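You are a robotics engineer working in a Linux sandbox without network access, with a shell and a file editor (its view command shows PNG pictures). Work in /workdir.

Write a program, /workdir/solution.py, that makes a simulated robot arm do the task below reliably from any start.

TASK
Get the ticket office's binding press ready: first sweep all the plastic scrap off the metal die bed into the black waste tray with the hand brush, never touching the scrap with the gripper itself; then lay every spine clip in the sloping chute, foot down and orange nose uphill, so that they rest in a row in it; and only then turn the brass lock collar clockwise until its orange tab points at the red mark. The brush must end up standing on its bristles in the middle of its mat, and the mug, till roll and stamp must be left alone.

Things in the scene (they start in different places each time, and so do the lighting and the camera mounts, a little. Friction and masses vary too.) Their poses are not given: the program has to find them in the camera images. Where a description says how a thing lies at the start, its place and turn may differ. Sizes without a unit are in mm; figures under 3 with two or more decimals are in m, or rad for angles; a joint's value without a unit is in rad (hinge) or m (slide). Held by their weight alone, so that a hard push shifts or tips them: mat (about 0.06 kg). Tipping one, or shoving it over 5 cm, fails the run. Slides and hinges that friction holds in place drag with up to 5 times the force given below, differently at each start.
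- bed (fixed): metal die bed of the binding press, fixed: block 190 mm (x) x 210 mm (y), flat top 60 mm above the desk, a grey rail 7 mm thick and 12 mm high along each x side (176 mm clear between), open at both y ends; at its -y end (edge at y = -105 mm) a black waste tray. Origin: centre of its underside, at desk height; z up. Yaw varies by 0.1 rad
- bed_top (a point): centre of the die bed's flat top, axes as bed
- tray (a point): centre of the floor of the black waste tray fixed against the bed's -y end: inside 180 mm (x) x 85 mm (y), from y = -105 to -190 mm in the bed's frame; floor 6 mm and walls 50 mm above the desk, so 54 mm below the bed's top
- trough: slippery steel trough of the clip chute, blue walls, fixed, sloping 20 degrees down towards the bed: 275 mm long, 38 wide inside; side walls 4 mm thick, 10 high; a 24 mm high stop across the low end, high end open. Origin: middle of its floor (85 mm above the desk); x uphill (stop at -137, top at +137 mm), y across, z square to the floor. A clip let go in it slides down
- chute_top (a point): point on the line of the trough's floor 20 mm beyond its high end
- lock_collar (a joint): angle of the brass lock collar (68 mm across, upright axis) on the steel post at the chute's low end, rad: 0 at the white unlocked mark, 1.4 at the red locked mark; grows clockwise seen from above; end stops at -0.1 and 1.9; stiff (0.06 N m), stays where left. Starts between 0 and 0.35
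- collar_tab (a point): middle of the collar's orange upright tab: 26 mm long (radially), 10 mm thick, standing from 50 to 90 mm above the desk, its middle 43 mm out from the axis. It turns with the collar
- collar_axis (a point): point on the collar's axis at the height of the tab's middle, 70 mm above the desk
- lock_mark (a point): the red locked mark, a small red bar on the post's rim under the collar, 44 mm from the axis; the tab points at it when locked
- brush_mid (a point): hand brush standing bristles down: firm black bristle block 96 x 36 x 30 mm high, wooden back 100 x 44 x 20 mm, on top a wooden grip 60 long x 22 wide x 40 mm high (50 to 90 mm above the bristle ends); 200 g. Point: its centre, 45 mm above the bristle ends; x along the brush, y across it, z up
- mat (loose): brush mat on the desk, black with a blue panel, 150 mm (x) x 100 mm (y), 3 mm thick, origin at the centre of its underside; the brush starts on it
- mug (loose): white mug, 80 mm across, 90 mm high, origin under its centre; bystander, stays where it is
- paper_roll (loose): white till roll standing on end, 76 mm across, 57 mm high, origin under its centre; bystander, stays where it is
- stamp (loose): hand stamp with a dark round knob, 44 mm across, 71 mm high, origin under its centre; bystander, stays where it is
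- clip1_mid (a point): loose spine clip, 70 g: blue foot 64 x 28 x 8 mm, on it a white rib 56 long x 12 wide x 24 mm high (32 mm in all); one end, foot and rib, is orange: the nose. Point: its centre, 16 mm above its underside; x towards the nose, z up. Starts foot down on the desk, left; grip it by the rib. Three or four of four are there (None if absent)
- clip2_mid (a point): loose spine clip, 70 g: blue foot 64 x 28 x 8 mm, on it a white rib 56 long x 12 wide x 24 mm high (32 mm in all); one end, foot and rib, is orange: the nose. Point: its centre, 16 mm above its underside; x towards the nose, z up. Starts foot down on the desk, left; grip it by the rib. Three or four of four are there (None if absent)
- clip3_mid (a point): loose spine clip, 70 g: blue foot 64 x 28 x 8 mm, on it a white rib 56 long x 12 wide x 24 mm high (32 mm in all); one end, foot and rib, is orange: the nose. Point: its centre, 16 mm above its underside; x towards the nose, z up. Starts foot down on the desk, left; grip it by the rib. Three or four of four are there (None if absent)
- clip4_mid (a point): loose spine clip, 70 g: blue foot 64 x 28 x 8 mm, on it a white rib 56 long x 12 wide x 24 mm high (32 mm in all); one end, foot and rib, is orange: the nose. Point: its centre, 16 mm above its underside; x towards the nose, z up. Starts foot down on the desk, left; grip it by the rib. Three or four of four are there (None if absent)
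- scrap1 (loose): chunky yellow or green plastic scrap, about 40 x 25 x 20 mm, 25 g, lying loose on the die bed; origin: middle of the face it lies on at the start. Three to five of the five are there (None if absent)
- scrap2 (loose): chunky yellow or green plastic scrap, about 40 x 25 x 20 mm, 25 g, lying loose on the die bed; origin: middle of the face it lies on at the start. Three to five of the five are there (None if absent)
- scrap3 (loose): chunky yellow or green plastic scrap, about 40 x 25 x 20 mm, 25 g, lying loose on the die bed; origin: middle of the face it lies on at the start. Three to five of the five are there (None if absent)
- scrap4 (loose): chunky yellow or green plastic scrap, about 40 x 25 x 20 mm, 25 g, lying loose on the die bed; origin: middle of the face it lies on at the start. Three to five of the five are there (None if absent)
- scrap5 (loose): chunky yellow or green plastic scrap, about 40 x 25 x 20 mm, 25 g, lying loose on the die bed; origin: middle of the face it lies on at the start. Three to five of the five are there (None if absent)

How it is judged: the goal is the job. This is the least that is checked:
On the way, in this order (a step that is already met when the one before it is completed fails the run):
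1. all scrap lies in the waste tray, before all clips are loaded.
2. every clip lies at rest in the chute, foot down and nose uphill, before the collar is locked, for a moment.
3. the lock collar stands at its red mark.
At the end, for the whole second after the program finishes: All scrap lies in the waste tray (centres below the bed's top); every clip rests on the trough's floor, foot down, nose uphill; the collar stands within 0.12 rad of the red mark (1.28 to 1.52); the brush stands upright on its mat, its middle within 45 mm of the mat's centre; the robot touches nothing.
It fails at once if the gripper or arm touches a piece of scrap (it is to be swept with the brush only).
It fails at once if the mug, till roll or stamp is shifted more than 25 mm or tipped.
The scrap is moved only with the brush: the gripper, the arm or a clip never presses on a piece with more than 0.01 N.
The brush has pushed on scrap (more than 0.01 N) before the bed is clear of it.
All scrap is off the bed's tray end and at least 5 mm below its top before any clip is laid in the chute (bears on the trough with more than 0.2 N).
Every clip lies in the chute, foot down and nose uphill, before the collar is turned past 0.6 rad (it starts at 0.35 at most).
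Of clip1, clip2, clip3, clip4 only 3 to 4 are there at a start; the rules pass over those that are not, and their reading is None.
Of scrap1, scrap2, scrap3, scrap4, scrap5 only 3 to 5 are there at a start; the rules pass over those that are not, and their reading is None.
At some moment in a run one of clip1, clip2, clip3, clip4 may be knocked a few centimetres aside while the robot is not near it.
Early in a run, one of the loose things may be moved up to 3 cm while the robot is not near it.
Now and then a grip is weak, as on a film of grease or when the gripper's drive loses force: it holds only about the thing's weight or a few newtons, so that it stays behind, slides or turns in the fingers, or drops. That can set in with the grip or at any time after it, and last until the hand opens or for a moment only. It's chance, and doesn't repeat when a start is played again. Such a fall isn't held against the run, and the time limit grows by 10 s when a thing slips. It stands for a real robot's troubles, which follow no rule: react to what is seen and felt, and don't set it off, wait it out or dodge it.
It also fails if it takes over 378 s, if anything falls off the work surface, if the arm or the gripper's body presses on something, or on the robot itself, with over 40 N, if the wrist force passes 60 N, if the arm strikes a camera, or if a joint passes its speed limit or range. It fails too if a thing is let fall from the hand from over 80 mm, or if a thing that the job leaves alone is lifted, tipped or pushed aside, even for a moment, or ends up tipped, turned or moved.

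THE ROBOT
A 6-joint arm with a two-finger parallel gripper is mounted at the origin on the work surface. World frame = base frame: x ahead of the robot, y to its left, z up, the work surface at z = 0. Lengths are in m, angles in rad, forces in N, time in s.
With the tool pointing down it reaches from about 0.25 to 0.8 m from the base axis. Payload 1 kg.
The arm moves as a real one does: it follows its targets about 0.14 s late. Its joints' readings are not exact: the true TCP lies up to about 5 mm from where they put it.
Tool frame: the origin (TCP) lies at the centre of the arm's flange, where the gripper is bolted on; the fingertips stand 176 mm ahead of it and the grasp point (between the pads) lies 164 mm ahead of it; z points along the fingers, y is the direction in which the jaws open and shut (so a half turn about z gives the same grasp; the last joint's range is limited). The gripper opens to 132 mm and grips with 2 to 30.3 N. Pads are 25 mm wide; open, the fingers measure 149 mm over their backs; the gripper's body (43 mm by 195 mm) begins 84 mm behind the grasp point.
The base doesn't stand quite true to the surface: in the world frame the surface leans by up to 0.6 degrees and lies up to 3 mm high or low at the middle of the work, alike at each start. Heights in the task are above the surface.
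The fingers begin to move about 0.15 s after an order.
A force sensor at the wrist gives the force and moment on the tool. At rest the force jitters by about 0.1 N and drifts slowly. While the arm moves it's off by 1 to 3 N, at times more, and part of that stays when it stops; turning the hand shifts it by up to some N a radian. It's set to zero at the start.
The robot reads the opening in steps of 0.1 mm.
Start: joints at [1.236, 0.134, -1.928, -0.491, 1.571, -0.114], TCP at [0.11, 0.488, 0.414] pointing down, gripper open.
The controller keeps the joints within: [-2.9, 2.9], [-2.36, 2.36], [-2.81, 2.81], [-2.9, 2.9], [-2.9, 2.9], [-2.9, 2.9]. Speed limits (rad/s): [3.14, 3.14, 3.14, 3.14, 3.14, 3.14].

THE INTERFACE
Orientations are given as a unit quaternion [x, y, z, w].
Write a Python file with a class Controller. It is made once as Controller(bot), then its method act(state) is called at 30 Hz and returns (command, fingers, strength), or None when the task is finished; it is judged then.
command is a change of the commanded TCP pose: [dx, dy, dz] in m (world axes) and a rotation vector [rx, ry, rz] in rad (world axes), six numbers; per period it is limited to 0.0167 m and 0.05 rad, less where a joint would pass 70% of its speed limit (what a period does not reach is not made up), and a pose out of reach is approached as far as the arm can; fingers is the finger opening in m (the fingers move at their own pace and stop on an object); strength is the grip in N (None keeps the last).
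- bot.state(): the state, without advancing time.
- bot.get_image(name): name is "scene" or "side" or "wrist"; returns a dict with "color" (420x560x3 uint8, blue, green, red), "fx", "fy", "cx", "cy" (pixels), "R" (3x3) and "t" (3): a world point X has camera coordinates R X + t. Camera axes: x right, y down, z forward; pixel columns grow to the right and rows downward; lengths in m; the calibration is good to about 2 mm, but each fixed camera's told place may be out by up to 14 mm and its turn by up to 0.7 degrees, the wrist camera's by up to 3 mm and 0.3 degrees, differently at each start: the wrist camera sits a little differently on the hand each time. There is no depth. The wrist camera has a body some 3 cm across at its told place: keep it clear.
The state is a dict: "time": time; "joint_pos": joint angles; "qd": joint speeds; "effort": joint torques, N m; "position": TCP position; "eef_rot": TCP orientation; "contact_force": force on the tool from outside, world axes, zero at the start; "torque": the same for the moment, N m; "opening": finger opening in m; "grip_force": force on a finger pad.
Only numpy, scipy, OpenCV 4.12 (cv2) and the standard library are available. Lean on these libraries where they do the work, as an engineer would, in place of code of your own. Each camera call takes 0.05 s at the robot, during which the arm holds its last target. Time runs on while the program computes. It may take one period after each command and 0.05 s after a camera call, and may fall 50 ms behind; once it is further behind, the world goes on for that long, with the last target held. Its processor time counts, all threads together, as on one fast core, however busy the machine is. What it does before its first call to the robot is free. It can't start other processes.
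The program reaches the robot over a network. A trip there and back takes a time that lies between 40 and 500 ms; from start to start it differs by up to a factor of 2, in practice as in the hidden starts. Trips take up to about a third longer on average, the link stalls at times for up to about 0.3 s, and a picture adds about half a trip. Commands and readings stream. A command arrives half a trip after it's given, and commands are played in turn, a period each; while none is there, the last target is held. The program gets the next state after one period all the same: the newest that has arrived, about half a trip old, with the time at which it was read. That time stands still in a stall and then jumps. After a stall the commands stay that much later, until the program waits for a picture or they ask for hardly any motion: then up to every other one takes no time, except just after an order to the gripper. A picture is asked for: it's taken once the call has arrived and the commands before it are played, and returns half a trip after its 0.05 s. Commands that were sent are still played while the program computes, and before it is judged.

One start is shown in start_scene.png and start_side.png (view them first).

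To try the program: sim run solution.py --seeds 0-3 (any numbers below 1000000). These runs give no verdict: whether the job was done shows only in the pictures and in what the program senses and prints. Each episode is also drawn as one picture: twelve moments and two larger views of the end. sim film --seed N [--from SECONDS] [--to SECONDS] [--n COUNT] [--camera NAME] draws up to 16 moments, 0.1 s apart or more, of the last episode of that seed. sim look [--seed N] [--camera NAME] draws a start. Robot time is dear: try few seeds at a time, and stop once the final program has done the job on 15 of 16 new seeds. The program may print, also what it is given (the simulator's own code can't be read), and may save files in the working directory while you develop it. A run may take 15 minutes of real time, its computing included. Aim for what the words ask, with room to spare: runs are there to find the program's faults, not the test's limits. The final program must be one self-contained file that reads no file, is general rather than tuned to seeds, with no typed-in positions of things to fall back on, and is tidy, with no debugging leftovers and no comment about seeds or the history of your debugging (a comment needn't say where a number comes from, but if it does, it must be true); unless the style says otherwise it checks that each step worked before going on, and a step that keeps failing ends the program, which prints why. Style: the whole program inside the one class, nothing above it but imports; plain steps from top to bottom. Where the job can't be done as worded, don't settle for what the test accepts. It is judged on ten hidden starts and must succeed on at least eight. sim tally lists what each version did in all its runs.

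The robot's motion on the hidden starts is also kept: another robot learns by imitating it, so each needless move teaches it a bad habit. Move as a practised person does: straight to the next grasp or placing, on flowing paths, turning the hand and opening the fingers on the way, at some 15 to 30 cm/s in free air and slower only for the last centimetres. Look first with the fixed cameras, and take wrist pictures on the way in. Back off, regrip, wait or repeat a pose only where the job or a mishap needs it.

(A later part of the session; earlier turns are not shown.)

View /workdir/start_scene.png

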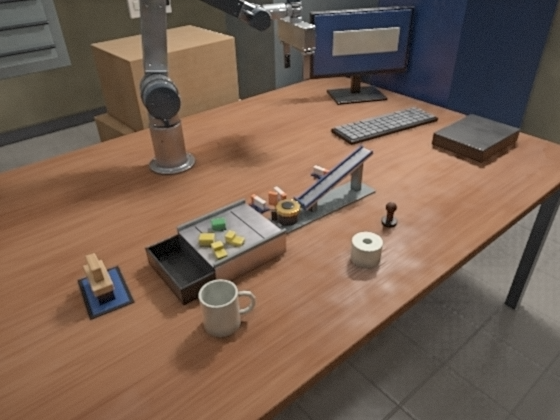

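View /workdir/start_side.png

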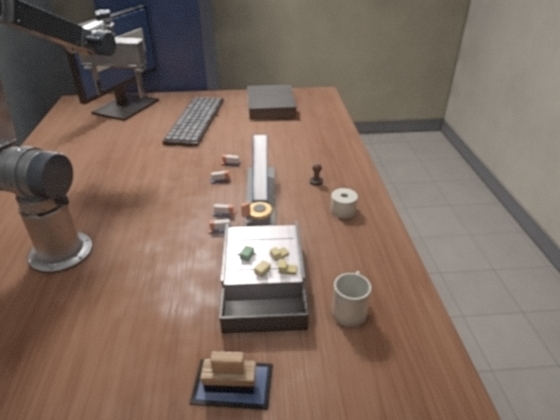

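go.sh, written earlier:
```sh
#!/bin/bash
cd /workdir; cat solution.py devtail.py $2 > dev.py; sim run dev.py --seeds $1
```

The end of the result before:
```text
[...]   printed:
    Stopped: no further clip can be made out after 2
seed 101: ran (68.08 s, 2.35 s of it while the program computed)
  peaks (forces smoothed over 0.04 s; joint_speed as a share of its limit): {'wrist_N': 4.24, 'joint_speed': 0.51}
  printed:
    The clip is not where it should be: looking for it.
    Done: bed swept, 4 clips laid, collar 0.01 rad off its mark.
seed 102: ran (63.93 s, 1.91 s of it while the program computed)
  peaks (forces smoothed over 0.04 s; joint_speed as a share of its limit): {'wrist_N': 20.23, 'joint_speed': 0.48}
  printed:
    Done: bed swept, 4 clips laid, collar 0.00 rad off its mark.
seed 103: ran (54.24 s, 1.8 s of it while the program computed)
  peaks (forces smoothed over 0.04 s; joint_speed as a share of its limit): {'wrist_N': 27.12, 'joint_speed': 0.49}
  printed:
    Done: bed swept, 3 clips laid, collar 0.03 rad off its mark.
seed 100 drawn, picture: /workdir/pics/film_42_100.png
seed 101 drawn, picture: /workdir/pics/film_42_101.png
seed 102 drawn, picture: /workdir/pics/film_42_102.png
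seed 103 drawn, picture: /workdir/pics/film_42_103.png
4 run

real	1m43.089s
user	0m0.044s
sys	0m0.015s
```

```bash
cd /workdir && cat -n solution.py | sed -n 1,520p
```

```bash
cd /workdir && cat -n solution.py | sed -n 520,1000p
```

```bash
cd /workdir && cat go.sh devtail.py show.py rep.py; ls pics | tail -20
```

```text
     1	import cv2
     2	import numpy as np
     3	from scipy.spatial.transform import Rotation
     4	
     5	
     6	class Controller:
     7	    """Sweeps the die bed, loads the clip chute and locks the collar.
     8	
     9	    Things are found by fitting box models to the pictures: roughly with the fixed cameras, exactly with the wrist
    10	    camera. Poses are 4x4 matrices in the desk's frame. A hand pose is (x, y, z, yaw, pitch) of the grasp point.
    11	    The steps are generators that yield one command per period.
    12	    """
    13	
    14	    PERIOD = 1 / 30
    15	    GRASP_DEPTH = .164                 # flange to grasp point
    16	    START_SAG = .0009                  # the arm starts this far below its target
    17	    BASE_LEAN = (-.001, .0035, -.004)  # height, pitch and roll of the desk under the base, measured by touch
    18	    FAST, NEAR, SLOW = .27, .14, .06   # speeds: free air, close to things, last centimetres
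    19	    TURN_RATE = 1.25
    20	    TRIES = 4
    21	
    22	    # For each thing that is carried: height of the grasp point on its handle, the handle's width, the finger
    23	    # openings to come in with, the height of the point to hold when it has fallen over, and its overall size.
    24	    HOLDS = dict(brush=dict(height=.070, width=.022, openings=(.05, .036), core=.040, size=(.100, .044, .090)),
    25	                 clip=dict(height=.028, width=.012, openings=(.04, .026), core=.012, size=(.064, .028, .032)))
    26	    GRIP = 12                          # moderate, so that a load slides in the fingers rather than press hard
    27	    SLOPE = np.radians(20)
    28	    COLLAR_AXIS = -.1775               # along the chute from the trough's middle
    29	    LOCKED = np.radians(55)            # the red mark, anticlockwise from uphill
    30	    COLOURS = ('blue', 'white', 'grey', 'dark', 'orange', 'yellow')
    31	
    32	    def __init__(self, bot):
    33	        cv2.setNumThreads(1)
    34	        self.random = np.random.default_rng(0)
    35	        self.build_shapes()
    36	        height, pitch, roll = self.BASE_LEAN
    37	        self.desk = self.pose(z=height, pitch=pitch, roll=roll)
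    38	        self.bot = bot
    39	        self.state = bot.state()
    40	        self.target = self.pose(z=self.START_SAG) @ self.flange()
    41	        self.hand = self.hand_at(np.linalg.inv(self.desk) @ self.target)
    42	        self.fingers, self.strength = self.state['opening'], self.GRIP
    43	        self.load = None               # what the hand holds: shape name, pose in the tool frame, width
    44	        self.clips = []                # poses of the loose clips
    45	        self.loaded = 0                # how many clips lie in the row
    46	        self.empty_places = []         # where a clip was looked for in vain
    47	        self.chute_seen = False        # whether the wrist camera has fixed the chute's pose
    48	        self.tab = self.LOCKED + 1.25  # the tab's direction: about the middle of its starting range until it is seen
    49	        self.steps = self.job()
    50	
    51	    def act(self, state):
    52	        self.state = state
    53	        try:
    54	            return next(self.steps, None)
    55	        except RuntimeError as reason:
    56	            print('Stopped:', reason)
    57	            return None
    58	
    59	    # ------------------------------------------------------------------ the job
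    60	
    61	    def job(self):
    62	        self.survey()
    63	        yield from self.clear_bed()
    64	        yield from self.load_chute()
    65	        yield from self.lock_collar()
    66	        print(f'Done: bed swept, {self.loaded} clips laid, collar {abs(self.tab - self.LOCKED):.2f} rad off its mark.')
    67	
    68	    def survey(self):
    69	        """Find everything roughly with the fixed cameras, and find how the wrist camera sits on the hand."""
    70	        views = [self.analyse(self.bot.get_image(name)) for name in ('side', 'scene')]
    71	        self.calibrate_wrist()
    72	        found = {}
    73	        for name, yaw in (('bed', 0), ('chute', np.pi / 2), ('mat', 0)):
    74	            found[name] = [self.search_desk(view, name, yaw) for view in views]
    75	            if max(score for _, score in found[name]) < .38:
    76	                raise RuntimeError(f'the fixed cameras do not show the {name}')
    77	        self.bed, self.chute, self.mat = (max(fits, key=lambda f: f[1])[0] for fits in found.values())
    78	        self.brush = self.mat @ self.pose(z=.003)
    79	        spread = np.linspace(-.075, .075, 5)  # until it is seen, allow for scrap all over the bed
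    80	        self.scrap = self.apply(self.bed, [(x, y, .082) for x in spread for y in spread])
    81	        for view, (bed, _), (chute, _) in zip(views, found['bed'], found['chute']):
    82	            self.spot_clips(view, bed, chute)
    83	        self.side_poses = found['bed'][0][0], found['chute'][0][0]
    84	
    85	    def clear_bed(self):
    86	        """Fetch the brush, sweep until the bed is seen to be clear, and stand the brush back on its mat."""
    87	        yield from self.find_brush()
    88	        clear = False
    89	        for _ in range(self.TRIES):
    90	            if (yield from self.pick('brush', self.brush)):
    91	                clear = clear or (yield from self.sweep_bed())
    92	                if clear and (yield from self.put_brush_back()):
    93	                    return
    94	            self.brush = yield from self.retrieve('brush', self.mat @ self.pose(z=.003))
    95	            if clear and self.on_mat(self.brush):
    96	                return
    97	        raise RuntimeError('the brush keeps slipping from the hand')
    98	
    99	    def load_chute(self):
   100	        """Lay the clips in the trough one after another, from the low end up."""
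   101	        for _ in range(4 + 2 * self.TRIES):
   102	            if self.loaded < 4 and not self.clips:
   103	                self.spot_clips(self.analyse(self.bot.get_image('side')), *self.side_poses)
   104	            if self.loaded == 4 or self.loaded == 3 and not self.clips:
   105	                return
   106	            if not self.clips:
   107	                break
   108	            clip = yield from self.find_clip()
   109	            if clip is not None:
   110	                yield from self.load_clip(clip)
   111	        raise RuntimeError(f'no further clip can be made out after {self.loaded}')
   112	
   113	    def lock_collar(self):
   114	        """Fork the collar's tab with the fingers and carry it round until it is seen at the red mark."""
   115	        self.fingers, self.strength = .03, 20
   116	        yield from self.travel(self.at_tab(self.tab, .04))
   117	        self.see_tab()
   118	        for _ in range(self.TRIES):
   119	            self.fingers = .018
   120	            yield from self.move((self.at_tab(self.tab, .02), self.NEAR), (self.at_tab(self.tab), self.SLOW))
   121	            yield from self.turn_tab()
   122	            yield from self.release(.024)
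   123	            yield from self.move((self.backed(self.hand, .04), self.NEAR))
   124	            self.see_tab()
   125	            if abs(self.tab - self.LOCKED) < .075:
   126	                return
   127	        raise RuntimeError('the collar will not stay at its red mark')
   128	
   129	    # ------------------------------------------------------------------ brush
   130	
   131	    def find_brush(self):
   132	        """Go to the mat and look at it and the brush on the way in; look again if a finger hides part of the brush."""
   133	        self.fingers = .08
   134	        for _ in range(2):
   135	            yield from self.travel(self.over(self.brush, .14))
   136	            view = self.look()
   137	            self.mat, _ = self.fit(view, 'mat', self.mat, (.07, .07, 0, 0, 0, .25), rounds=12, count=300)
   138	            fits = [self.fit(view, 'brush', self.mat @ self.pose(z=.003, yaw=yaw), (.045, .045, 0, 0, 0, .25))
   139	                    for yaw in (-.4, 0, .4)]
   140	            brush, score = max(fits, key=lambda f: f[1])
   141	            self.brush = self.polish(view, 'brush', brush, (.003, .003, 0, 0, 0, .03))
   142	            self.see_mat(view, .01, self.placed('brush', self.brush))
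   143	            if score > .42 and self.shown(view, 'brush', self.brush) > .8:
   144	                return
   145	        self.brush = yield from self.retrieve('brush', self.mat @ self.pose(z=.003))
   146	
   147	    def sweep_bed(self):
   148	        """Sweep the scrap into the tray, lane by lane. True once the bed is seen clear, False if the brush is lost."""
   149	        lane, back, front = .035, .082, -.100  # the brush's middle in the bed's frame
   150	        skim, lifted = .063, .090              # the bristle ends: just over the bed, and over the scrap
   151	
   152	        def on_bed(x, y, z):
   153	            return self.holding(self.bed @ self.pose(x, y, z))
   154	
   155	        if not (yield from self.travel(on_bed(lane, back - .015, .096))):
   156	            return False
   157	        for _ in range(self.TRIES):
   158	            view = self.look()
   159	            if not self.see_load(view):
   160	                return False
   161	            self.see_bed(view)
   162	            if not self.chute_seen:
   163	                self.see_chute(view)
   164	            scrap = self.see_scrap(view)
   165	            if not len(scrap):
   166	                self.see_mat(view, .035)
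   167	                return True
   168	            left, right, start = scrap[:, 0].min(), scrap[:, 0].max(), max(back, scrap[:, 1].max() + .024)
   169	            lanes = [np.clip((left + right) / 2, -lane, lane)] if right - left < .07 else [lane, -lane]
   170	            path = []
   171	            for x in lanes:
   172	                if path:
   173	                    path.append((on_bed(lanes[0], start - .03, lifted), self.FAST))
   174	                path += [(on_bed(x, start, lifted), self.NEAR),
   175	                         (on_bed(x, start, skim), self.SLOW), (on_bed(x, start - .006, skim), self.SLOW),
   176	                         (on_bed(x, front, skim), self.NEAR), (on_bed(x, front, skim + .006), self.SLOW),
   177	                         (on_bed(x, front, lifted), self.NEAR)]
   178	            if not (yield from self.move(*path)):
   179	                return False
   180	        raise RuntimeError('some scrap will not come off the bed')
   181	
   182	    def put_brush_back(self):
   183	        """Stand the brush in the middle of its mat. True if it is then seen standing there."""
   184	        def above_mat(z):
   185	            return self.holding(self.mat @ self.pose(z=.003 + z))
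   186	
   187	        if not (yield from self.travel(above_mat(.026), (above_mat(0), self.SLOW))):
   188	            return False
   189	        yield from self.release(.05)
   190	        self.brush = self.mat @ self.pose(z=.003)
   191	        yield from self.move((self.backed(self.hand, .055), self.FAST))
   192	        view = self.look()
   193	        self.brush, score = self.fit(view, 'brush', self.brush, (.015, .015, 0, 0, 0, .2))
   194	        self.see_mat(view, .035, self.placed('brush', self.brush))
   195	        return score > .4 and self.on_mat(self.brush)
   196	
   197	    def on_mat(self, brush):
   198	        return brush[2, 2] > .99 and np.linalg.norm(self.in_frame(self.mat, brush)) < .02
   199	
   200	    # ------------------------------------------------------------------ clips
   201	
   202	    def find_clip(self):
   203	        """Go to the clip nearest the chute's low end and look at it on the way in. None if it is not seen well."""
   204	        self.fingers = .04
   205	        expected = min(self.clips, key=lambda T: self.in_frame(self.chute, T)[0])
   206	        yield from self.travel(self.over(expected, .11))
   207	        self.clips = [T for T in self.clips if T is not expected]
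   208	        view = self.look()
   209	        if not self.chute_seen:
   210	            self.see_chute(view)
   211	        fits = sorted(self.see_clips(view), key=lambda f: np.linalg.norm(self.in_frame(expected, f[0])))
   212	        self.clips = [T for T, _ in fits]
   213	        miss = np.linalg.norm(self.in_frame(expected, self.clips[0])) if fits else np.inf
   214	        if miss < .07 and fits[0][1] > (.5 if miss < .015 else .6):
   215	            return self.clips.pop(0)
   216	        if miss < .015:
   217	            return (yield from self.retrieve('clip', self.clips.pop(0)))
   218	        self.empty_places.append(expected)
   219	        return None
   220	
   221	    def load_clip(self, clip):
   222	        """Bring one clip into the row, fetching it again if it slips."""
   223	        home = clip
   224	        for _ in range(self.TRIES):
   225	            if not ((yield from self.pick('clip', clip)) and (yield from self.lay_clip())):
   226	                clip = yield from self.retrieve('clip', home)
   227	                if not self.in_row(clip):
   228	                    continue
   229	            self.loaded += 1
   230	            return
   231	        raise RuntimeError('a clip will not stay in the chute')
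   232	
   233	    def lay_clip(self):
   234	        """Lay the held clip just uphill of the row. True if it is then seen resting in the row."""
   235	        def at_slot(above):
   236	            return self.holding(self.slot(self.loaded, .012, above))
   237	
   238	        def down():
   239	            return (at_slot(.016), self.SLOW * 1.5), (at_slot(.002), self.SLOW / 2)
   240	
   241	        if self.loaded:
   242	            held = yield from self.travel(at_slot(.03), *down())
   243	        else:
   244	            held = yield from self.travel(at_slot(.03))
   245	            if held:
   246	                view = self.look()
   247	                if not (self.see_chute(view) or self.see_chute(view, afresh=True)):
   248	                    raise RuntimeError('the wrist camera does not show the chute')
   249	            held = held and self.still_held() and (yield from self.move((at_slot(.025), self.NEAR), *down()))
   250	        if not held:
   251	            return False
   252	        yield from self.release(.022)
   253	        yield from self.move((self.backed(self.hand, .05), self.NEAR))
   254	        view = self.look()
   255	        walls = self.placed('chute', self.chute)
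   256	        clip, score = self.fit_clip(view, self.slot(self.loaded), (.015, .006, 0, 0, 0, .15), walls)
   257	        self.see_chute(view, self.placed('clip', clip), along=False)
   258	        return score > .55 and self.in_row(clip)
   259	
   260	    def slot(self, index, uphill=0.0, above=0.0):
   261	        """The pose of a clip in the row, counted from the stop."""
   262	        return self.chute @ self.trough @ self.pose(-.105 + .064 * index + uphill, 0, above)
< truncated lines 263-299 >
..., self.SLOW))
   300	        if not (yield from self.grip(hold['width'])):
   301	            return False
   302	        self.load = (name, grip, hold['width'])
   303	        return True
   304	
   305	    def handle_grasp(self, name, T):
   306	        """The plainest grasp on a handle that is clear of everything round it: room, hand, opening, pose in the hand."""
   307	        hold, obstacles, best = self.HOLDS[name], self.obstacles(), None
   308	        flip = np.pi * (T[0, 0] < 0)
   309	        for pitch in (0, -.2, .2, -.4, .4):
   310	            for along, opening in ((x, opening) for x in (0, -.014, .014) for opening in hold['openings']):
   311	                grip = np.linalg.inv(self.tool((along, 0, hold['height'], 0, pitch)))
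   312	                hand = self.hand_at(T @ np.linalg.inv(grip @ self.pose(yaw=flip)))
   313	                room = min(self.room(hand, opening, obstacles), .005)
   314	                if best is None or room > best[0]:
   315	                    best = room, hand, opening, grip @ self.pose(yaw=flip * (name == 'clip'))
   316	                if room == .005:
   317	                    return best
   318	        return best
   319	
   320	    def retrieve(self, name, home):
   321	        """Find a thing that left the hand. If it cannot be gripped as it lies, stand it at home. Returns its pose."""
   322	        print(f'The {name} is not where it should be: looking for it.')
   323	        for _ in range(self.TRIES):
   324	            T = yield from self.find_lost(name)
   325	            if name == 'clip' and self.in_row(T) or T[2, 2] > .85 and self.handle_grasp(name, T)[0] > 0:
   326	                return T
   327	            yield from self.stand_up(name, T, home)
   328	        raise RuntimeError(f'the {name} cannot be stood up again')
   329	
   330	    def find_lost(self, name):
   331	        """Look down round the place where the hand was, from up to four sides. Returns the thing's pose."""
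   332	        spot = self.hand_at(np.linalg.inv(self.desk) @ self.flange())[:2]
   333	        self.load = None
   334	        if name == 'brush':
   335	            self.brush = None
   336	        height = .2 if name == 'clip' else .23
   337	        yield from self.move((self.backed(self.hand, .04), self.NEAR))
   338	        self.fingers = .1
   339	        for offset in ((-.03, 0), (.06, 0), (-.03, -.09), (-.03, .09)):
   340	            yield from self.travel(np.r_[spot + offset, height, 0, 0])
   341	            yield from self.wait(.3)
   342	            view = self.look()
   343	            T, score = self.see_lost(view, name, spot)
   344	            if score > (.53 if name == 'clip' else .38):
   345	                if name == 'brush':
   346	                    self.see_scrap(view, self.placed(name, T))
   347	                return T
   348	        raise RuntimeError(f'the {name} is nowhere to be seen')
   349	
   350	    def stand_up(self, name, T, home):
   351	        """Grip a fallen thing across two faces with the hand tilted, tilt the other way, and set it down near home."""
   352	        obstacles = self.obstacles()
   353	        plans = [(cost, grasp, down, width) for grasp, width, tilt in self.side_grasps(name, T, obstacles)
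   354	                 for cost, down in self.set_downs(name, T, grasp, width, tilt, home, obstacles)]
   355	        if not plans:
   356	            raise RuntimeError(f'the {name} has fallen where the fingers cannot get at it')
   357	        _, grasp, down, width = min(plans, key=lambda plan: plan[0])
   358	        self.fingers = width + .016
   359	        yield from self.travel(self.backed(grasp, .07), (self.backed(grasp, .03), self.NEAR), (grasp, self.SLOW))
   360	        if (yield from self.grip(width, leeway=.014)):
   361	            self.load = (name, np.linalg.inv(self.tool(grasp)) @ T, width - .01)
   362	            if (yield from self.travel(down + (0, 0, .03, 0, 0), (down, self.SLOW))):
   363	                yield from self.release(width + .02)
   364	                yield from self.wait(.3)
   365	
   366	    def side_grasps(self, name, T, obstacles):
   367	        """Free grasps with the jaws along a level axis of a thing: hand, width, and its tilt about that axis."""
   368	        hold = self.HOLDS[name]
   369	        for axis in np.flatnonzero(np.abs(T[2, :3]) < .5):
   370	            width = hold['size'][axis]
   371	            centre = self.apply(T, (0, 0, width / 2 if axis == 2 else hold['core']))
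   372	            yaw = self.wrap(np.arctan2(T[1, axis], T[0, axis]) + np.pi / 2, np.pi)
   373	            up = self.pose(yaw=yaw)[:3, :3].T @ T[:3, 2]
   374	            for pitch in np.linspace(-.9, .9, 13):
   375	                for rise in np.arange(0, .02, .003):
   376	                    grasp = np.r_[centre + (0, 0, rise), yaw, pitch]
   377	                    if all(self.room(self.backed(grasp, d), width + .016, obstacles) > .002 for d in (0, .03)):
   378	                        yield grasp, width, np.arctan2(up[0], up[2]) if axis < 2 else pitch
   379	                        break
   380	
   381	    def set_downs(self, name, T, grasp, width, tilt, home, obstacles):
   382	        """The nearest free hand pose that sets a grasped thing down, with a cost for how far it is from upright."""
   383	        grip = np.linalg.inv(self.tool(grasp)) @ T
   384	        for shift in np.array([0, 1.4, 2.4]) * self.HOLDS[name]['size'][0]:
   385	            for yaw in (grasp[3], 0, np.pi / 2, -np.pi / 2):
   386	                down = np.r_[home[:3, 3] - (shift, 0, 0), yaw, np.clip(grasp[4] - tilt, -.75, .75)]
   387	                boxes = self.gripper_at(self.tool(down), width + .02) + self.placed(name, self.tool(down) @ grip)
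   388	                down[2] += home[2, 3] + .003 - self.lowest(boxes)
   389	                thing = self.tool(down) @ grip
   390	                gap = self.distance(obstacles, self.placed(name, thing)).min()
   391	                if gap > .015 and self.room(down, width + .02, obstacles) > .002:
   392	                    yield max(np.arccos(thing[2, 2].clip(-1, 1)), .1) + .1 * max(abs(grasp[4]), abs(down[4])), down
   393	                    return
   394	
   395	    # ------------------------------------------------------------------ seeing the things
   396	
   397	    def see_bed(self, view):
   398	        bed, score = self.fit(view, 'bed', self.bed, (.035, .035, 0, 0, 0, .07), count=250)
   399	        if score < .45:
   400	            raise RuntimeError('the wrist camera does not show the bed')
   401	        self.bed = self.polish(view, 'bed', bed, (.003, .003, 0, 0, 0, .02))
   402	
   403	    def see_mat(self, view, reach, screens=()):
   404	        mat, score = self.fit(view, 'mat', self.mat, (reach, reach, 0, 0, 0, .25), screens, count=250)
   405	        if score > .55 and self.shown(view, 'mat', mat) > .6:
   406	            self.mat = self.polish(view, 'mat', mat, (.003, .003, 0, 0, 0, .02), screens)
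   407	
   408	    def see_chute(self, view, screens=(), along=True, afresh=False):
   409	        """Refine the chute's pose. The first time, the clips spotted beside it shift with it."""
   410	        reach = .006 if self.chute_seen and not afresh else .04
   411	        screens = list(screens) + [box for T in self.other_clips() for box in self.placed('clip', T)]
   412	        chute, score = self.fit(view, 'chute', self.chute, (reach * along, reach, 0, 0, 0, .02 + reach), screens)
   413	        if score < .55:
   414	            return False
   415	        if not self.chute_seen:
   416	            self.clips = [self.pose(*(chute - self.chute)[:3, 3]) @ T for T in self.clips]
   417	        self.chute = self.polish(view, 'chute', chute, (.002 * along, .002, 0, 0, 0, .005), screens)
   418	        self.chute_seen = True
   419	        return True
   420	
   421	    def see_tab(self):
   422	        view = self.look()
   423	        self.see_chute(view)
   424	        tab, score = self.fit(view, 'tab', self.collar(self.LOCKED + .5), (0, 0, 0, 0, 0, 1.05))
   425	        if score < .45:
   426	            raise RuntimeError("the wrist camera does not show the collar's tab")
   427	        self.tab = self.wrap(self.heading(tab) - self.heading(self.chute))
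   428	
   429	    def see_scrap(self, view, screens=()):
   430	        """Note all the scrap in sight as obstacles. Returns points of what lies on the bed, in the bed's frame."""
   431	        mask = cv2.morphologyEx(view['scrap'].astype(np.uint8), cv2.MORPH_OPEN, np.ones((4, 4), np.uint8)) > 0
   432	        mask &= ~self.outline(view, view['screens'] + list(screens), .003)
   433	        pixels = np.argwhere(mask)[::10, ::-1]
   434	        points = self.apply(np.linalg.inv(self.bed), self.on_level(view, pixels, .07))
   435	        on_top = (np.abs(points[:, 0]) < .098) & (np.abs(points[:, 1]) < .103)
   436	        tops = np.vstack([self.on_level(view, pixels[on_top], .082), self.on_level(view, pixels[~on_top], .04)])[::3]
   437	        self.scrap = np.vstack([tops + (x, y, 0) for x in (-.004, .004) for y in (-.004, .004)])
   438	        mask &= ~self.outline(view, self.placed('bed', self.bed) + self.placed('chute', self.chute), .025)
   439	        if any(np.linalg.norm(point - self.bed[:3, 3]) < .3 for point in self.blobs(view, mask, .015, 6e-4)):
   440	            raise RuntimeError('a piece of scrap has fallen beside the tray')
   441	        return points[on_top] if on_top.sum() > 4 else points[:0]
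   442	
   443	    def see_load(self, view):
   444	        """Allow for it if the load has clearly slid down in the fingers. False if it is gone."""
   445	        name, grip, width = self.load
   446	        if not self.still_held():
   447	            return False
   448	        gripper, expected = self.gripper_at(view['tool'], self.state['opening']), view['tool'] @ grip
   449	        bare = dict(view, screens=gripper)
   450	        _, score = self.fit(bare, name, expected, (.004, .001, .004, 0, 0, 0))
   451	        T, lower = self.fit(bare, name, expected @ self.pose(z=-.018), (.012, .001, .012, 0, 0, 0))
   452	        if lower > score + .05:
   453	            self.load = (name, np.linalg.inv(view['tool']) @ T, width)
   454	            view['screens'] = gripper + self.placed(name, T)
   455	        return True
   456	
   457	    def spot_clips(self, view, bed, chute):
   458	        """Note the clips that a fixed camera shows beside the chute; it sees bed and chute at the given poses."""
   459	        view['screens'] = self.placed('bed', bed) + self.placed('chute', chute)
   460	        view['screens'] += self.placed('tab', chute @ self.pose(self.COLLAR_AXIS, yaw=self.tab))
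   461	        if self.loaded:
   462	            view['screens'].append(self.box((-137, 137), (-14, 14), (0, 32), frame=chute @ self.trough))
   463	        mask = (view['tint'] < .6) & ~self.outline(view, view['screens'], .004)
   464	        for point in self.blobs(view, mask, .02, 1.5e-4):
   465	            x, y, _ = self.apply(np.linalg.inv(chute), point)
   466	            if abs(x) < .3 and .04 < y < .33:
   467	                clip, score = self.fit_any_yaw(view, 'clip', self.pose(*point[:2]), .02)
   468	                clip = self.pose(*(self.chute - chute)[:3, 3]) @ clip
   469	                if score > .33 and self.apart(clip, self.clips, .04) and self.apart(clip, self.empty_places, .015):
   470	                    self.clips.append(clip)
   471	
   472	    def see_clips(self, view):
   473	        """Poses and scores of the loose clips in a wrist picture; listed ones that are out of its sight score 0."""
   474	        fixed = self.placed('bed', self.bed) + self.placed('chute', self.chute)
   475	        row = [box for i in range(self.loaded) for box in self.placed('clip', self.slot(i))]
   476	        fits, unseen = [], []
   477	        for T in self.clips:
   478	            if self.shown(view, 'clip', T, fixed) < .8:
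   479	                unseen.append(T)
   480	            else:
   481	                fits.append(self.fit_clip(view, T, (.008, .008, 0, 0, 0, .2), fixed))
   482	        fits = [f for f in fits if f[1] > .62]
   483	        mask = (view['colours'][0] > .3) & ~self.outline(view, view['screens'] + fixed + row, .004)
   484	        for point in self.blobs(view, mask, .006, 6e-5):
   485	            place = self.pose(*point[:2])
   486	            if np.linalg.norm(self.in_frame(self.chute, place)) < .38 and self.apart(place, [T for T, _ in fits], .03):
   487	                fits.append(self.fit_any_yaw(view, 'clip', place, .025, fixed))
   488	        clips = []
   489	        for T, score in sorted(fits, key=lambda f: -f[1]):
   490	            if score > .36 and self.apart(T, [U for U, _ in clips], .028):
   491	                clips.append((self.polish(view, 'clip', T, (.002, .002, 0, 0, 0, .03), fixed), score))
   492	        return clips + [(T, 0) for T in unseen if self.apart(T, [U for U, _ in clips], .035)]
   493	
   494	    def see_lost(self, view, name, spot):
   495	        """The pose and score of a fallen thing, tried in each way it can rest, on each surface it can rest on."""
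   496	        others, reach = self.other_clips(), .4 * self.HOLDS[name]['size'][0]
   497	        bed = self.placed('bed', self.bed)
   498	        screens = bed + self.placed('chute', self.chute) + [box for T in others for box in self.placed('clip', T)]
   499	        blue, white, *_, wood = view['colours']
   500	        if name == 'clip':
   501	            mask = ((blue > .3) | (white > .8)) & ~self.outline(view, screens, .003)
   502	            mask |= (blue > .3) & self.outline(view, bed, 0)
   503	            over_chute = abs(self.in_frame(self.chute, self.pose(*spot))[1]) < .1
   504	            places = [self.slot(self.loaded, shift) for shift in (-.04, 0, .04) if over_chute]
   505	        else:
   506	            mask, places = (wood > .7) & ~view['scrap'], []
   507	        mask &= ~self.outline(view, view['screens'], .003)
   508	        points = [p for p in self.blobs(view, mask, .02, reach ** 2 / 8) if np.linalg.norm(p[:2] - spot) < .25][:4]
   509	        for point in points + [np.r_[spot, .02]] if name == 'brush' else points:
   510	            pixel = self.project(view, point)
   511	            for level in (0, .06):
   512	                place = self.pose(*self.on_level(view, [pixel], level + reach / 2)[0, :2], level)
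   513	                on_bed = (np.abs(self.in_frame(self.bed, place)[:2] + (0, .04)) < (.11, .16)).all()
   514	                place[2, 3] += .003 * (np.abs(self.in_frame(self.mat, place)[:2]) < (.075, .05)).all()
   515	                if (on_bed or not level) and self.apart(place, places, .7 * reach):
   516	                    places.append(place)
   517	
   518	        def judged(T, score):
   519	            """The brush's wood has to account for the wood-coloured patch round it."""
   520	            if name == 'brush':
```

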